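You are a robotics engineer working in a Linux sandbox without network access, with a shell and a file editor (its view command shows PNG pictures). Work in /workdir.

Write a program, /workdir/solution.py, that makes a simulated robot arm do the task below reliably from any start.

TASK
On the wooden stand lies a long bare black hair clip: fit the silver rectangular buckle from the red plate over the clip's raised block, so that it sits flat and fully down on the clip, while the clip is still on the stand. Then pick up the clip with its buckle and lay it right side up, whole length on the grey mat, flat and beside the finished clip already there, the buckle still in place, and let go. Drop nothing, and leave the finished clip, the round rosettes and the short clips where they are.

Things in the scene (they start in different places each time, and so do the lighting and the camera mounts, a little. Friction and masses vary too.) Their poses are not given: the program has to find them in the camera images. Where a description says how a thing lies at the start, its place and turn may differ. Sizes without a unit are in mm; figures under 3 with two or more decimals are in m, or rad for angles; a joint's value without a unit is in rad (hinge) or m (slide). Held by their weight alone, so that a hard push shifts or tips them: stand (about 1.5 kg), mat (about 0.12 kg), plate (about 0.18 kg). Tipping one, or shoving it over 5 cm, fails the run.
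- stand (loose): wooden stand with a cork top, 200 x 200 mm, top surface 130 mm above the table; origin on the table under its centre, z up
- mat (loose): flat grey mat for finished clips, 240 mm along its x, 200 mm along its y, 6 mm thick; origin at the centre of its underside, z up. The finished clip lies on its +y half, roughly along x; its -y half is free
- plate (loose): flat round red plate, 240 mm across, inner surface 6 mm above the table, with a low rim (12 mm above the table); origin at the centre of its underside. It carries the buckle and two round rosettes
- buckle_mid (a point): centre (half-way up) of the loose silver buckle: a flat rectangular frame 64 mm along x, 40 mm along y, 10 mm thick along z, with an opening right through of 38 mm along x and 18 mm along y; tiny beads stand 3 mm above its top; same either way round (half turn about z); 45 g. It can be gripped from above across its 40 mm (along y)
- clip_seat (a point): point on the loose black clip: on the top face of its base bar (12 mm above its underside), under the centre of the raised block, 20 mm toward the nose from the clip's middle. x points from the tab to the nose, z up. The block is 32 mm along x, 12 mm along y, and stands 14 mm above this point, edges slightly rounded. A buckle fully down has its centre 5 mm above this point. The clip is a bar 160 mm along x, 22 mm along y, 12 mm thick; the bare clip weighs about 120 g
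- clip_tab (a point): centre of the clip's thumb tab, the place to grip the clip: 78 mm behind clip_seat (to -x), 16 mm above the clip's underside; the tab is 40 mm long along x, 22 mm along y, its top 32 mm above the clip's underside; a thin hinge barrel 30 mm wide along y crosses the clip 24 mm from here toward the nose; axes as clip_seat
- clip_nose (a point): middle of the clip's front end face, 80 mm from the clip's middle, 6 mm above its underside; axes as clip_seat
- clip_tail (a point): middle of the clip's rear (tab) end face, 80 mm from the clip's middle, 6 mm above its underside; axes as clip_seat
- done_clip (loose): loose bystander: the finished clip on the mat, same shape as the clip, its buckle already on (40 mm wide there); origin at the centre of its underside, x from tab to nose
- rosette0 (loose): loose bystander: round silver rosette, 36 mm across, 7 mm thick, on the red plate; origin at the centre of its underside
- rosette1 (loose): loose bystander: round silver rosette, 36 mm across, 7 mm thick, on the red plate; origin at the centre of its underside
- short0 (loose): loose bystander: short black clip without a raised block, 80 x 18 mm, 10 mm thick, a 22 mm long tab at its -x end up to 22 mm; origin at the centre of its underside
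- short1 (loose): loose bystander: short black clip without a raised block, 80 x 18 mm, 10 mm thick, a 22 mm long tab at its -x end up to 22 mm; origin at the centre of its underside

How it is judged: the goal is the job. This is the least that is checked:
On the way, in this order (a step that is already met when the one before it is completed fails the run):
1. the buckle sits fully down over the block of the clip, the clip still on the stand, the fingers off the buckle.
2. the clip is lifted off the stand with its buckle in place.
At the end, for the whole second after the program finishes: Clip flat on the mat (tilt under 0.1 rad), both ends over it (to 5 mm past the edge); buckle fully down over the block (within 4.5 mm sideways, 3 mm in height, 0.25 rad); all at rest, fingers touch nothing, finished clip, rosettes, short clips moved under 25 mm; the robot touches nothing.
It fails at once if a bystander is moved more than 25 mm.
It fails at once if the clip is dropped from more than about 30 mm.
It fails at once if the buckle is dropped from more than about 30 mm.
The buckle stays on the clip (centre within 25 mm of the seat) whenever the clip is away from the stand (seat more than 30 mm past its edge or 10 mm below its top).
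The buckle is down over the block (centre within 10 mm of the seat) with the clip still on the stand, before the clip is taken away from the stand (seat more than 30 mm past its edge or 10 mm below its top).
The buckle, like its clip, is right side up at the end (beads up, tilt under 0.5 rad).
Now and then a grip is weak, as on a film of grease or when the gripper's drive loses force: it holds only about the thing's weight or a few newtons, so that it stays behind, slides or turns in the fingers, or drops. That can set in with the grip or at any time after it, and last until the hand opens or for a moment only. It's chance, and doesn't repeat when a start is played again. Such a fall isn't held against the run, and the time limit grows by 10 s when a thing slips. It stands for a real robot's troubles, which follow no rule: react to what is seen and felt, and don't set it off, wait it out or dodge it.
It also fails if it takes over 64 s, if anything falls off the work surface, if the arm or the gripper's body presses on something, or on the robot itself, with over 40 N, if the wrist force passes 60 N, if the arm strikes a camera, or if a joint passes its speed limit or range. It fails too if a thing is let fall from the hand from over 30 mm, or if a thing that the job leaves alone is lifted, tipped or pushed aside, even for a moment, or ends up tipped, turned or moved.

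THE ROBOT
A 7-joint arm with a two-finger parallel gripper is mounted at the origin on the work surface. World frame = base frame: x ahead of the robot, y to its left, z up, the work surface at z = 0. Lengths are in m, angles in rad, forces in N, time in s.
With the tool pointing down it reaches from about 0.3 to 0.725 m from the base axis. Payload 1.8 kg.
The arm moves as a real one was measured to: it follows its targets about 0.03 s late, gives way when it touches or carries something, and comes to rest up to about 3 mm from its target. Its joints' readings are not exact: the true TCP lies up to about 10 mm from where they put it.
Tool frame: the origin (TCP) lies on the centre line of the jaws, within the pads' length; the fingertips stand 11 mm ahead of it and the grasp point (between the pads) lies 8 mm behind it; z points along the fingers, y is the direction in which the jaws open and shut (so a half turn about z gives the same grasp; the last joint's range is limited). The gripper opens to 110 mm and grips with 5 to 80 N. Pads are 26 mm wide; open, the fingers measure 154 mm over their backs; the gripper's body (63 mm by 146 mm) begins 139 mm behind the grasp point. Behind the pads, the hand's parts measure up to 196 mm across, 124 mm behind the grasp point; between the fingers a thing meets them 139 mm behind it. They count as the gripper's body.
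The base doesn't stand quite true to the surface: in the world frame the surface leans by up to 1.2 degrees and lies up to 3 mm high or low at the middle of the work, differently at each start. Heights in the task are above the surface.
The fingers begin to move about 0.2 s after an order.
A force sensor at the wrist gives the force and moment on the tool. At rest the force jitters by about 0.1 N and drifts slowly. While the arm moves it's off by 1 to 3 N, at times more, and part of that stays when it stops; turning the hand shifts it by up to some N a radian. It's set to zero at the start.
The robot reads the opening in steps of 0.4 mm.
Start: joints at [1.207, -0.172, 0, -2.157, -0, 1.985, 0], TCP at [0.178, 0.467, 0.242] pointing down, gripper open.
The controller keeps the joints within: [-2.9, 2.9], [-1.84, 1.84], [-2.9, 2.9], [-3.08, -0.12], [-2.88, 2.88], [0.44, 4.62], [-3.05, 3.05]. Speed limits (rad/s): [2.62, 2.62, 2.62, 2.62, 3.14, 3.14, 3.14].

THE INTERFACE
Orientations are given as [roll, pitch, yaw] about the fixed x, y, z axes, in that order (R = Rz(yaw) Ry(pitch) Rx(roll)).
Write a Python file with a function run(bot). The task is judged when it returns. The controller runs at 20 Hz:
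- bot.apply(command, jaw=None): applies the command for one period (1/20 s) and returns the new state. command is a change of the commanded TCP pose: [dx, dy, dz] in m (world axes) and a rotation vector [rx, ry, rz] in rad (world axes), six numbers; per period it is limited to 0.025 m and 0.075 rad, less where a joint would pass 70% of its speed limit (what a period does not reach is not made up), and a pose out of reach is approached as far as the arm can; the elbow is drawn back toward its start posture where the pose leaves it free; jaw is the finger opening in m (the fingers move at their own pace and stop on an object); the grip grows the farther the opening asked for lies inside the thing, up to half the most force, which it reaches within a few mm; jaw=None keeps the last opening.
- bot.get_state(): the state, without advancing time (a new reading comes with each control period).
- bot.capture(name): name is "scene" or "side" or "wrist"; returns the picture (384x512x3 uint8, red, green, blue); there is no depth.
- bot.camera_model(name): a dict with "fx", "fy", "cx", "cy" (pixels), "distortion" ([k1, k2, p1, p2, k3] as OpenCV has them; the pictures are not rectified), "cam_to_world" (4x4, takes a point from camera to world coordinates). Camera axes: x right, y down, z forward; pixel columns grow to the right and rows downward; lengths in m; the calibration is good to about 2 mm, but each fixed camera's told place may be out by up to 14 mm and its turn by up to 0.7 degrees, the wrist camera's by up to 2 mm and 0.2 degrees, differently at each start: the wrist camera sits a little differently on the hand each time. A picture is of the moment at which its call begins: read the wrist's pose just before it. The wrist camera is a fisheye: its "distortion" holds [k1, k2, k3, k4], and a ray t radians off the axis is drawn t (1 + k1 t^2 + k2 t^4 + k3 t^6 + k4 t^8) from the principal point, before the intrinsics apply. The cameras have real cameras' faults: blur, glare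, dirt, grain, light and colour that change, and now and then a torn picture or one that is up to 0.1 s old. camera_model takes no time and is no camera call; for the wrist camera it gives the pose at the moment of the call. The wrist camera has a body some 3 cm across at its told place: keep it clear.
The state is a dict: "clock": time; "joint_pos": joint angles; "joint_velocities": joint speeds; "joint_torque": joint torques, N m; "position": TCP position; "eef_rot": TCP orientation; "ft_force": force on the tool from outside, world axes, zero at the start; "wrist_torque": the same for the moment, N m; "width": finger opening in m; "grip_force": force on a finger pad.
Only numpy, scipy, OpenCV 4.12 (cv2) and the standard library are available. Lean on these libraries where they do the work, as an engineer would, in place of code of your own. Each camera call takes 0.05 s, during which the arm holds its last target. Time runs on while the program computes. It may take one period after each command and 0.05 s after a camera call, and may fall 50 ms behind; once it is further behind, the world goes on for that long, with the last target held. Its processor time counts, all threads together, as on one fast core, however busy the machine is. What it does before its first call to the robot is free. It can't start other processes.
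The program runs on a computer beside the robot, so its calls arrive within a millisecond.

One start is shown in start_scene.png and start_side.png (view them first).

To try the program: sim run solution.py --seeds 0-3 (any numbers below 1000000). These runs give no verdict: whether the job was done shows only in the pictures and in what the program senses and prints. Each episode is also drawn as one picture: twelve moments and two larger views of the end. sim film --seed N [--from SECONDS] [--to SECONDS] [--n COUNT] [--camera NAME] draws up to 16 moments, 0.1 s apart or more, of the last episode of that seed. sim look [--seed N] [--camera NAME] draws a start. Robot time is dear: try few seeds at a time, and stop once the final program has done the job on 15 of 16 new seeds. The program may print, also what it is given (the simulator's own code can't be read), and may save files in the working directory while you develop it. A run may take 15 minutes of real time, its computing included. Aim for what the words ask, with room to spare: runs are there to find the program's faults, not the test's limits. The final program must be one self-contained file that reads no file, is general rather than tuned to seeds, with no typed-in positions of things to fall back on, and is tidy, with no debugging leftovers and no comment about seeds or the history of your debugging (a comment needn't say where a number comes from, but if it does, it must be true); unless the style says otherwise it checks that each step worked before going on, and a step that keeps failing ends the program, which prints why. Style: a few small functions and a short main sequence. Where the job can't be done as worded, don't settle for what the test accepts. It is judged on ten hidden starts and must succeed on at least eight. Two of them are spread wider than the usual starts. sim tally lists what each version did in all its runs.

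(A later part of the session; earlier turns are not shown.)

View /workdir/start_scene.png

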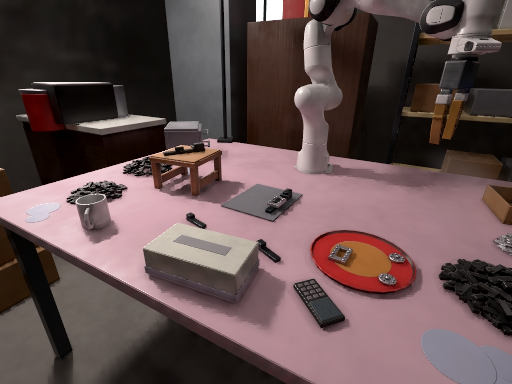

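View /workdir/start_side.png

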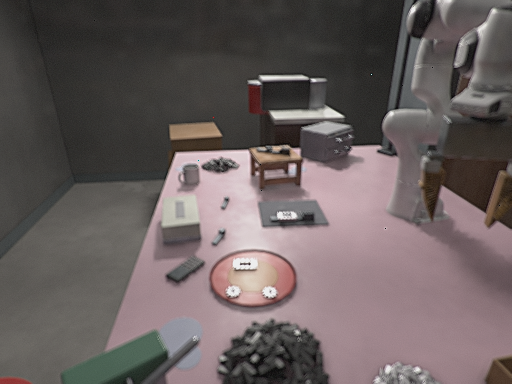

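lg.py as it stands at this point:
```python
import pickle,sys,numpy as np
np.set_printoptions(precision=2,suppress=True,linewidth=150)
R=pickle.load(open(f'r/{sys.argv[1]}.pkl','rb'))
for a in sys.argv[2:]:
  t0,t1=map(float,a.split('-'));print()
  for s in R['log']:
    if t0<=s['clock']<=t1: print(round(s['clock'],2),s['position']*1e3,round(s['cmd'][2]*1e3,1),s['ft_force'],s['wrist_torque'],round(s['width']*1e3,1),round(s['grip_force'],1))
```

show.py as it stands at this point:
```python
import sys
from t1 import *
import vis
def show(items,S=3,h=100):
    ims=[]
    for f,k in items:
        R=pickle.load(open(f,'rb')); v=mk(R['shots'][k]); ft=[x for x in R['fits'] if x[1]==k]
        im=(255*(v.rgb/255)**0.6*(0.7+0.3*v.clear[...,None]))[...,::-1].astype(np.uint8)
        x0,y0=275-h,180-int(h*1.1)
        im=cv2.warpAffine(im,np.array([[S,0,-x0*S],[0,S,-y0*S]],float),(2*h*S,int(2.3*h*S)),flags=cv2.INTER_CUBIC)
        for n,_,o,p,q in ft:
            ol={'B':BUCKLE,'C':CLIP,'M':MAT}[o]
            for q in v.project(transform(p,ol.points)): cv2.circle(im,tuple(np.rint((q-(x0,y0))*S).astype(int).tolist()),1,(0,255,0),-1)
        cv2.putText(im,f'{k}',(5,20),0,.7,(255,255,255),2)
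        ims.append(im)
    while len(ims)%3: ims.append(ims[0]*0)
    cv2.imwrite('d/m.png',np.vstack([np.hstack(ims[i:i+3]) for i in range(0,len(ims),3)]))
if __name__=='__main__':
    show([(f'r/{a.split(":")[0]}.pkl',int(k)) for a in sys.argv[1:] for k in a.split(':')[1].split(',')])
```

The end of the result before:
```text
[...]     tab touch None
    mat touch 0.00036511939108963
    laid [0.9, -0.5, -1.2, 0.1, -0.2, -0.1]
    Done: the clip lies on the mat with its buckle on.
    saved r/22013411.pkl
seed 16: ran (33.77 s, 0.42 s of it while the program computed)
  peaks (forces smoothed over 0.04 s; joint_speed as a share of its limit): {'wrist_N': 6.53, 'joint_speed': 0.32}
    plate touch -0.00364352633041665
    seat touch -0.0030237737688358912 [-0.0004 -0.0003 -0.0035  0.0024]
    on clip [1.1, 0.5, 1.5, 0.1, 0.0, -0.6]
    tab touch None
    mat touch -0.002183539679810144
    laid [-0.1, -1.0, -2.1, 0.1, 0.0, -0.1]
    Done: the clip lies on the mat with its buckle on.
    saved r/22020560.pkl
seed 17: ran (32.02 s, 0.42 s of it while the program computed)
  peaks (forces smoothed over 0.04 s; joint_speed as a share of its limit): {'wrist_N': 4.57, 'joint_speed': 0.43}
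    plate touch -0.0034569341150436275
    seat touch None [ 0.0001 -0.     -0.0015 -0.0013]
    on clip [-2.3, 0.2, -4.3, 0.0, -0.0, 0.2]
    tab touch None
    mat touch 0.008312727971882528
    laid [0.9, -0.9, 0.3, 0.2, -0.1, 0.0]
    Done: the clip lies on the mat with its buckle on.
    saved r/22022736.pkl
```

```bash
cd /workdir; awk '/^seed 10: ran/,/saved/' o1.txt | sed -n 18,60p;  awk '/^seed 11: ran/,/saved/' o1.txt | sed -n 22,45p; awk '/^seed 13: ran/,/saved/' o1.txt | sed -n 6,28p; awk '/^seed 17: ran/,/saved/' o1.txt| sed -n 6,40p; python3 lg.py 21992674 23.4-26.5; python3 show.py 21996601:25,27,30 21992674:23,25,28 22022736:8,17,19; ls pics | grep film_1; sim tally
```

View /workdir/d/m.png

```text
    21.0 #14 held buckle [0.4, -1.1, 11.0, -179.9, -2.6, 0.7] 0.77
    21.0 #15 held buckle [0.5, -1.1, 11.1, -179.9, -2.6, 0.9] 0.77
    21.0 #16 clip [418.5, 357.7, 138.3, 0.3, -0.2, -38.5] 0.96
    21.0 #17 clip [418.4, 357.6, 138.3, 0.3, -0.2, -38.6] 0.98
    seat touch -0.002406235338680146 [-0.0001 -0.0002 -0.0028  0.0005]
    25.6 #18 clip [418.8, 358.3, 139.8, -0.0, -0.5, -38.6] 0.9
    25.6 #19 clip [418.7, 358.2, 139.1, 0.2, -0.3, -38.8] 0.98
    25.6 #20 buckle [435.1, 346.0, 153.2, 0.3, -0.3, -38.0] 1.0
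    25.6 #21 buckle [435.0, 346.1, 152.8, 0.2, -0.3, -37.9] 1.0
    on clip [0.4, 0.8, 1.5, 0.1, 0.0, 0.9]
    tab touch None
    grip 0.019601999999999998 39.99993505676059
    27.8 #22 buckle [76.8, -1.0, 3.1, -179.6, 0.5, -1.0] 0.9
    27.8 #23 buckle [76.8, -1.0, 3.1, -179.6, 0.5, -1.0] 0.92
    28.4 #24 buckle on the held clip [76.5, -1.2, 9.3, -179.6, 0.1, -1.6] 0.98
    28.4 #25 buckle on the held clip [76.5, -1.2, 9.6, -179.6, 0.1, -1.7] 0.95
    28.4 s: the clip has slipped in the fingers
    either [(0.92, 0.35), (0.7, 0.01), (0.93, 0.35), (0.31, 0.03)]
    33.1 #29 clip rough [419.2, 359.6, 139.7, 0.1, -0.3, -39.5] 0.93
    35.1 #30 clip [420.0, 359.0, 138.9, 0.3, -0.2, -39.3] 0.97
    35.1 #31 clip [420.1, 359.0, 138.8, 0.3, -0.2, -39.3] 0.98
    35.1 #32 buckle [436.0, 346.8, 152.6, 0.4, -0.2, -38.2] 1.0
    35.1 #33 buckle [436.0, 346.8, 152.7, 0.4, -0.2, -38.1] 1.0
    on clip [0.1, 0.7, 1.7, 0.0, -0.0, 1.2]
    tab touch None
    grip 0.019601999999999998 39.99992847665027
    37.2 #34 buckle [76.3, -1.0, 2.7, -179.6, 0.4, -1.2] 0.93
    37.2 #35 buckle [76.2, -1.0, 2.7, -179.6, 0.4, -1.3] 0.93
    37.8 #36 buckle on the held clip [76.3, -1.0, 3.1, -179.6, 0.4, -1.4] 0.97
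    37.8 #37 buckle on the held clip [76.3, -1.0, 3.3, -179.6, 0.4, -1.4] 0.95
    41.1 #38 buckle on the held clip [76.5, -0.3, 10.2, -179.5, 0.5, -1.2] 0.52
    41.1 #39 buckle on the held clip [76.5, -0.3, 8.4, -179.5, 0.6, -1.1] 0.65
    42.1 #40 buckle on the held clip [76.3, -1.0, 3.7, -179.4, 0.5, -1.2] 0.88
    42.1 #41 buckle on the held clip [76.3, -1.0, 4.0, -179.5, 0.4, -1.2] 0.87
    mat touch -0.002101354771452353
    44.8 #42 buckle on the laid clip [527.8, -403.0, 19.9, 0.4, -0.2, 6.7] 0.97
    44.8 #43 buckle on the laid clip [527.9, -403.0, 19.7, 0.5, -0.4, 6.6] 0.91
    laid [0.1, -1.0, -0.9, 0.1, -0.0, 0.0]
    Done: the clip lies on the mat with its buckle on.
    saved r/21996601.pkl
    seat touch -0.001885943596077494 [-0.0005  0.0001 -0.0026  0.0003]
    22.1 #18 clip [550.9, -25.9, 130.8, -0.1, 0.3, 7.1] 0.86
    22.1 #19 clip [551.2, -25.8, 131.9, 0.2, 0.1, 7.1] 0.97
    22.1 #20 buckle [572.0, -23.6, 145.0, -0.0, 0.0, 6.7] 0.99
    22.1 #21 buckle [572.0, -23.6, 144.9, -0.0, 0.0, 6.7] 0.99
    on clip [1.1, -0.3, 1.6, -0.2, -0.1, -0.4]
    tab touch None
    grip 0.019965 39.89910106579373
    24.2 #22 buckle [78.3, 0.4, 3.3, -180.0, 0.1, 0.6] 0.94
    24.2 #23 buckle [78.3, 0.4, 3.3, -180.0, 0.1, 0.6] 0.94
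    24.8 #24 buckle on the held clip [77.8, 0.7, 22.6, 179.8, 0.2, 0.7] 0.93
    24.8 #25 buckle on the held clip [77.8, 0.7, 23.5, 179.9, 0.2, 0.7] 0.94
    24.9 s: the clip has slipped in the fingers
    either [(0.93, 0.3), (0.75, 0.01), (0.93, 0.3), (0.32, 0.02)]
    28.9 #29 clip rough [549.6, -28.1, 135.1, 0.1, -0.0, 7.3] 0.93
    30.1 #30 clip [551.7, -27.8, 131.3, -0.0, 0.1, 7.6] 0.98
    30.1 #31 clip [551.8, -27.6, 132.5, -0.0, 0.0, 7.7] 0.98
    30.1 #32 buckle [572.5, -24.7, 144.8, -0.3, -0.1, 6.7] 0.92
    30.1 #33 buckle [572.5, -24.7, 145.1, -0.2, -0.1, 6.6] 0.94
    on clip [1.0, 0.1, 1.0, -0.1, -0.1, -1.1]
    tab touch None
    grip 0.019601999999999998 39.93470593522943
    32.2 #34 buckle [78.3, -0.4, 3.9, 179.8, 0.2, 0.9] 0.94
    32.2 #35 buckle [78.3, -0.4, 4.0, 179.8, 0.2, 0.9] 0.94
    detail 326.83685 15.446308
    either [(0.98, 0.36), (0.9, 0.03), (0.36, 0.0), (0.47, 0.04)]
    6.6 #6 clip rough [482.4, 362.5, 139.4, 0.1, -0.0, -2.7] 0.98
    7.6 #7 clip [482.2, 362.5, 139.0, 0.1, -0.0, -2.6] 0.99
    7.6 #8 clip [482.1, 362.3, 138.8, 0.2, 0.1, -2.7] 0.99
    10.0 #9 buckle rough [578.5, -104.7, 16.7, -0.0, 0.1, -48.9] 0.99
    12.2 #10 buckle [576.0, -101.7, 9.9, -0.1, -0.4, -48.4] 1.0
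    12.2 #11 buckle [575.8, -101.6, 9.4, 0.0, -0.3, -48.5] 0.99
    plate touch -0.0015779669828940093
    grip 0.037389 39.9998214840889
    15.3 #12 held buckle [-1.2, 1.8, 10.7, -180.0, 0.2, -0.1] 0.99
    15.3 #13 held buckle [-1.2, 1.8, 10.6, -180.0, 0.2, -0.1] 0.99
    19.0 #14 held buckle [-1.3, 1.6, 10.8, -180.0, -0.7, 0.5] 0.94
    19.0 #15 held buckle [-1.4, 1.5, 10.7, -180.0, -1.0, 0.4] 0.93
    19.0 #16 clip [481.4, 361.8, 138.9, 0.2, 0.1, -2.9] 0.99
    19.0 #17 clip [481.3, 361.8, 138.9, 0.2, 0.1, -2.9] 0.99
    seat touch None [-0.0002  0.0001 -0.0029 -0.    ]
    23.7 #18 clip [482.1, 362.4, 138.9, 0.2, -0.0, -2.7] 1.0
    23.7 #19 clip [482.1, 362.3, 139.1, 0.3, 0.1, -2.7] 0.98
    23.7 #20 buckle [502.5, 361.5, 152.2, 0.2, 0.1, -2.4] 0.96
    23.7 #21 buckle [502.5, 361.5, 152.0, 0.2, 0.1, -2.6] 0.92
    on clip [0.4, 0.2, 1.1, -0.1, -0.0, 0.1]
    tab touch None
    detail 451.74622 27.81426
    either [(0.94, 0.44), (0.89, 0.06), (0.4, 0.07), (0.24, 0.0)]
    5.7 #6 clip rough [508.8, -41.2, 135.6, 0.0, -0.3, 2.7] 0.94
    6.7 #7 clip [512.6, -39.1, 142.5, 0.1, -0.1, 2.9] 0.87
    6.7 #8 clip [508.9, -40.2, 133.5, -0.1, -0.1, 2.8] 0.93
    6.7 #9 clip [512.5, -39.4, 140.9, 0.1, -0.2, 2.8] 0.92
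    8.9 #10 buckle rough [462.6, -420.0, 8.5, 0.0, -0.0, 71.5] 1.0
    11.5 #11 buckle [463.2, -414.3, 6.1, 0.1, -0.1, 71.9] 1.0
    11.5 #12 buckle [463.3, -414.5, 5.7, 0.2, -0.2, 71.9] 1.0
    plate touch -0.0034569341150436275
    grip 0.037389 39.99969184398651
    14.7 #13 held buckle [0.6, 0.3, 10.4, 180.0, -1.1, -0.0] 0.99
    14.7 #14 held buckle [0.4, 0.3, 10.6, 180.0, -0.8, 0.0] 0.93
    18.4 #15 held buckle [0.4, 0.6, 10.1, -179.9, -2.3, 0.2] 0.78
    18.4 #16 held buckle [0.5, 0.6, 9.9, -179.9, -2.3, 0.2] 0.74
    18.4 #17 clip [509.2, -38.1, 141.7, 0.1, -0.2, 3.1] 0.97
    18.4 #18 clip [509.7, -38.2, 141.7, 0.1, -0.2, 3.2] 0.9
    seat touch None [ 0.0001 -0.     -0.0015 -0.0013]
    22.8 #19 clip [512.8, -39.0, 142.6, -0.1, -0.1, 3.0] 0.92
    22.8 #20 clip [512.9, -38.9, 142.6, -0.0, -0.3, 3.0] 0.94
    22.8 #21 buckle [530.5, -37.8, 150.4, -0.0, -0.4, 3.2] 1.0
    22.8 #22 buckle [530.5, -37.8, 150.4, -0.0, -0.3, 3.2] 1.0
    on clip [-2.3, 0.2, -4.3, 0.0, -0.0, 0.2]
    tab touch None
    grip 0.019601999999999998 39.97463531792164
    25.0 #23 buckle [75.0, -0.9, 9.8, -179.8, 0.3, -0.0] 0.95
    25.0 #24 buckle [75.0, -0.9, 10.0, -179.8, 0.3, 0.0] 0.96
    25.6 #25 buckle on the held clip [75.0, -1.0, 9.8, -179.6, 0.3, -0.0] 0.98
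    25.6 #26 buckle on the held clip [75.0, -0.9, 10.2, -179.6, 0.3, -0.0] 0.96
    27.4 #27 buckle on the held clip [75.1, -0.2, 13.5, -179.6, 0.4, -0.1] 0.78
    27.4 #28 buckle on the held clip [75.2, -0.1, 14.0, -179.7, 0.4, -0.2] 0.76
    28.4 #29 buckle on the held clip [75.0, -0.7, 11.0, -179.5, 0.4, -0.1] 0.91
    28.4 #30 buckle on the held clip [75.0, -0.7, 11.1, -179.5, 0.4, -0.1] 0.91
    mat touch 0.008312727971882528
    30.6 #31 buckle on the laid clip [650.8, 212.6, 28.7, 0.2, -0.2, 1.2] 0.95

23.43 [494.69 -32.86 156.55] 0.0 [-1.92  1.55  0.16] [ 0.01 -0.01  0.02] 59.9 0.0
23.48 [494.72 -32.83 156.61] 0.0 [-1.71  1.63  0.04] [ 0.02 -0.04  0.02] 59.9 0.0
23.53 [494.55 -32.85 156.46] -1.3 [-1.53  1.84  0.14] [ 0.02 -0.07  0.02] 59.9 0.0
23.58 [493.97 -32.82 155.94] -1.3 [-1.68  1.78  0.02] [ 0.01 -0.06  0.01] 59.9 0.0
23.63 [493.17 -32.83 155.01] -1.3 [-2.37  1.72  0.04] [ 0.   -0.01  0.02] 59.9 0.0
23.68 [492.81 -32.81 153.84] -1.3 [-2.5   1.43  0.34] [0.03 0.02 0.02] 59.9 0.0
23.73 [492.93 -32.78 152.47] -1.3 [-1.99  1.98 -0.3 ] [ 0.02 -0.02  0.01] 59.9 0.0
23.78 [493.27 -32.77 150.99] -1.3 [-1.97  1.79  0.21] [ 0.01 -0.03  0.03] 59.9 0.0
23.83 [493.62 -32.76 149.49] -1.3 [-2.07  1.83  0.06] [ 0.01 -0.04  0.03] 59.9 0.0
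23.88 [493.91 -32.78 148.25] 0.0 [-2.05  1.59 -0.05] [ 0.02 -0.04  0.03] 59.9 0.0
23.93 [494.09 -32.83 147.68] 0.0 [-1.74  1.6  -0.41] [ 0.02 -0.03  0.02] 59.9 0.0
23.98 [494.16 -32.84 147.71] 0.0 [-1.9   1.42  0.21] [ 0.02 -0.04  0.03] 59.9 0.0
24.03 [494.23 -32.84 147.78] 0.0 [-1.86  1.45  0.14] [ 0.01 -0.05  0.01] 59.9 0.0
24.08 [494.24 -32.82 147.78] 0.0 [-1.9  1.6 -0. ] [-0.01 -0.02  0.01] 50.8 0.0
24.13 [494.24 -32.79 147.78] 0.0 [-1.93  1.55  0.13] [ 0.02 -0.04  0.03] 34.1 0.0
24.18 [494.29 -32.7  147.81] 0.0 [-1.6   2.    0.68] [ 0.19 -0.03  0.04] 20.0 40.1
24.23 [494.38 -32.64 147.87] 0.0 [-1.58  1.54 -0.22] [ 0.01 -0.11  0.02] 20.0 39.9
24.38 [494.4  -32.63 147.9 ] 0.8 [-1.99  1.89 -0.48] [0.09 0.   0.05] 20.7 16.4
24.43 [494.55 -32.64 148.12] 1.7 [-2.14  2.07 -0.94] [0.08 0.1  0.04] 21.4 8.5
24.48 [494.82 -32.65 149.05] 2.5 [-2.18  2.15 -1.49] [0.14 0.03 0.04] 21.4 7.8
24.53 [495.11 -32.65 151.17] 2.5 [-2.01  1.98 -1.65] [0.12 0.01 0.04] 21.4 7.7
24.58 [495.31 -32.65 154.36] 2.5 [-1.95  1.87 -0.96] [ 0.11 -0.03  0.04] 21.4 7.7
24.63 [495.38 -32.66 157.98] 2.5 [-2.62  2.14 -1.02] [ 0.12 -0.02  0.04] 21.1 7.7
24.68 [495.28 -32.69 161.35] 2.5 [-2.47  1.56 -0.35] [ 0.12 -0.03  0.03] 21.1 7.7
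24.73 [495.11 -32.69 164.13] 2.5 [-2.74  1.62 -0.15] [ 0.11 -0.02  0.04] 20.7 7.7
24.78 [495.01 -32.69 166.29] 1.7 [-1.81  1.74  0.51] [ 0.12 -0.04  0.02] 20.0 7.7
24.83 [494.95 -32.71 167.68] 0.8 [-2.14  1.44 -0.08] [ 0.09 -0.01  0.05] 20.0 7.7
25.13 [494.92 -32.71 168.24] 0.0 [-1.51  1.75 -0.44] [ 0.1  -0.12  0.04] 19.6 7.7
25.18 [494.93 -32.71 168.25] 0.0 [-1.58  1.67 -0.37] [ 0.09 -0.12  0.03] 19.6 7.7
25.23 [494.93 -32.72 168.26] 0.0 [-1.51  1.69 -0.36] [ 0.11 -0.14  0.03] 19.6 7.7
25.28 [494.75 -32.71 168.05] -2.5 [-1.48  1.23  1.15] [ 0.03 -0.2   0.04] 19.6 7.7
25.33 [494.33 -32.74 167.16] -2.5 [-1.6   0.9   1.74] [ 0.02 -0.1   0.04] 20.0 7.7
25.38 [493.9  -32.81 165.34] -0.5 [-2.53  1.17  0.74] [ 0.07 -0.06  0.01] 20.3 7.7
25.43 [493.65 -32.85 163.09] -2.5 [-2.39  1.47  0.96] [ 0.06 -0.01  0.05] 20.7 7.7
25.48 [493.7  -32.82 160.6 ] -2.5 [-2.48  0.94  0.79] [0.03 0.01 0.03] 21.1 7.7
25.53 [493.87 -32.78 157.88] -2.5 [-2.75  1.03  1.52] [ 0.06 -0.    0.04] 21.1 7.7
25.58 [494.04 -32.77 155.12] -2.5 [-2.07  1.85  1.21] [ 0.05 -0.02  0.05] 21.4 7.7
25.63 [494.18 -32.73 152.42] -2.5 [-1.6   1.61  0.76] [ 0.03 -0.03  0.04] 21.4 7.6
25.68 [494.27 -32.76 149.86] -2.5 [-1.96  2.37  0.78] [ 0.03 -0.02  0.05] 21.4 7.7
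25.73 [494.31 -32.82 147.43] -2.5 [-1.82  2.18  1.06] [ 0.04 -0.03  0.05] 21.4 7.7
25.78 [494.3  -32.82 145.03] -2.5 [-1.7   2.13  1.29] [ 0.06 -0.03  0.05] 21.4 7.7
25.83 [494.3  -32.81 142.64] -2.5 [-2.15  1.99  0.55] [ 0.01 -0.05  0.05] 21.4 7.7
25.88 [494.33 -32.79 140.23] -2.5 [-2.98  2.03  4.85] [0.12 0.19 0.05] 21.4 9.7
25.93 [495.07 -32.76 139.36] -0.5 [-2.72  1.96  7.71] [0.15 0.39 0.07] 21.8 9.0
25.98 [495.74 -32.72 139.87] 0.1 [-3.07  1.89  5.95] [0.18 0.27 0.05] 21.8 7.2
26.03 [495.92 -32.68 140.04] 0.2 [-2.45  1.82  5.1 ] [0.13 0.15 0.06] 21.8 7.5
26.08 [495.92 -32.71 140.04] 0.3 [-2.39  2.19  5.28] [0.26 0.18 0.08] 21.8 7.7
26.13 [495.93 -32.7  140.05] 0.3 [-2.44  1.98  5.29] [0.18 0.18 0.04] 21.8 7.7
26.18 [495.95 -32.69 140.06] 0.3 [-2.55  1.94  4.86] [0.19 0.23 0.05] 21.8 7.7
26.23 [495.97 -32.73 140.09] 0.3 [-2.59  1.81  4.59] [0.18 0.19 0.05] 21.8 7.7
26.28 [495.99 -32.71 140.18] 0.3 [-2.5   1.77  4.08] [0.18 0.15 0.07] 21.8 7.6
26.33 [496.01 -32.72 140.32] 0.3 [-2.31  1.72  3.56] [0.16 0.11 0.06] 21.8 7.5
26.38 [496.   -32.72 140.4 ] 0.2 [-2.25  1.66  2.96] [0.19 0.07 0.05] 21.8 7.6
26.43 [496.01 -32.71 140.43] 0.1 [-2.06  1.91  2.98] [0.17 0.04 0.05] 21.8 7.7
26.48 [496.01 -32.71 140.44] 0.0 [-2.14  1.89  2.86] [0.18 0.05 0.05] 21.8 7.7
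film_11_3.png
film_11_4.png
film_11_5.png
film_11_6.png
film_19_10.png
film_19_11.png
film_19_12.png
film_19_13.png
film_19_14.png
film_19_15.png
film_19_16.png
film_19_17.png
version 1, probe.py: 1 runs, on seeds 0; peak wrist force 0 N, highest fall 0 mm, largest shift of a thing to be left alone 0 mm
version 2, probe.py: 4 runs, on seeds 2-5; peak wrist force 3 N, highest fall 0 mm, largest shift of a thing to be left alone 0 mm
version 3, dev.py: 2 runs, on seeds 2-3; peak wrist force 24 N, highest fall 9 mm, largest shift of a thing to be left alone 1 mm
version 4, dev.py: 4 runs, on seeds 3-6; peak wrist force 7 N, highest fall 8 mm, largest shift of a thing to be left alone 1 mm
version 5, dev.py: 8 runs, on seeds 10-17; peak wrist force 8 N, highest fall 8 mm, largest shift of a thing to be left alone 1 mm
The program as it stands hasn't run.
```

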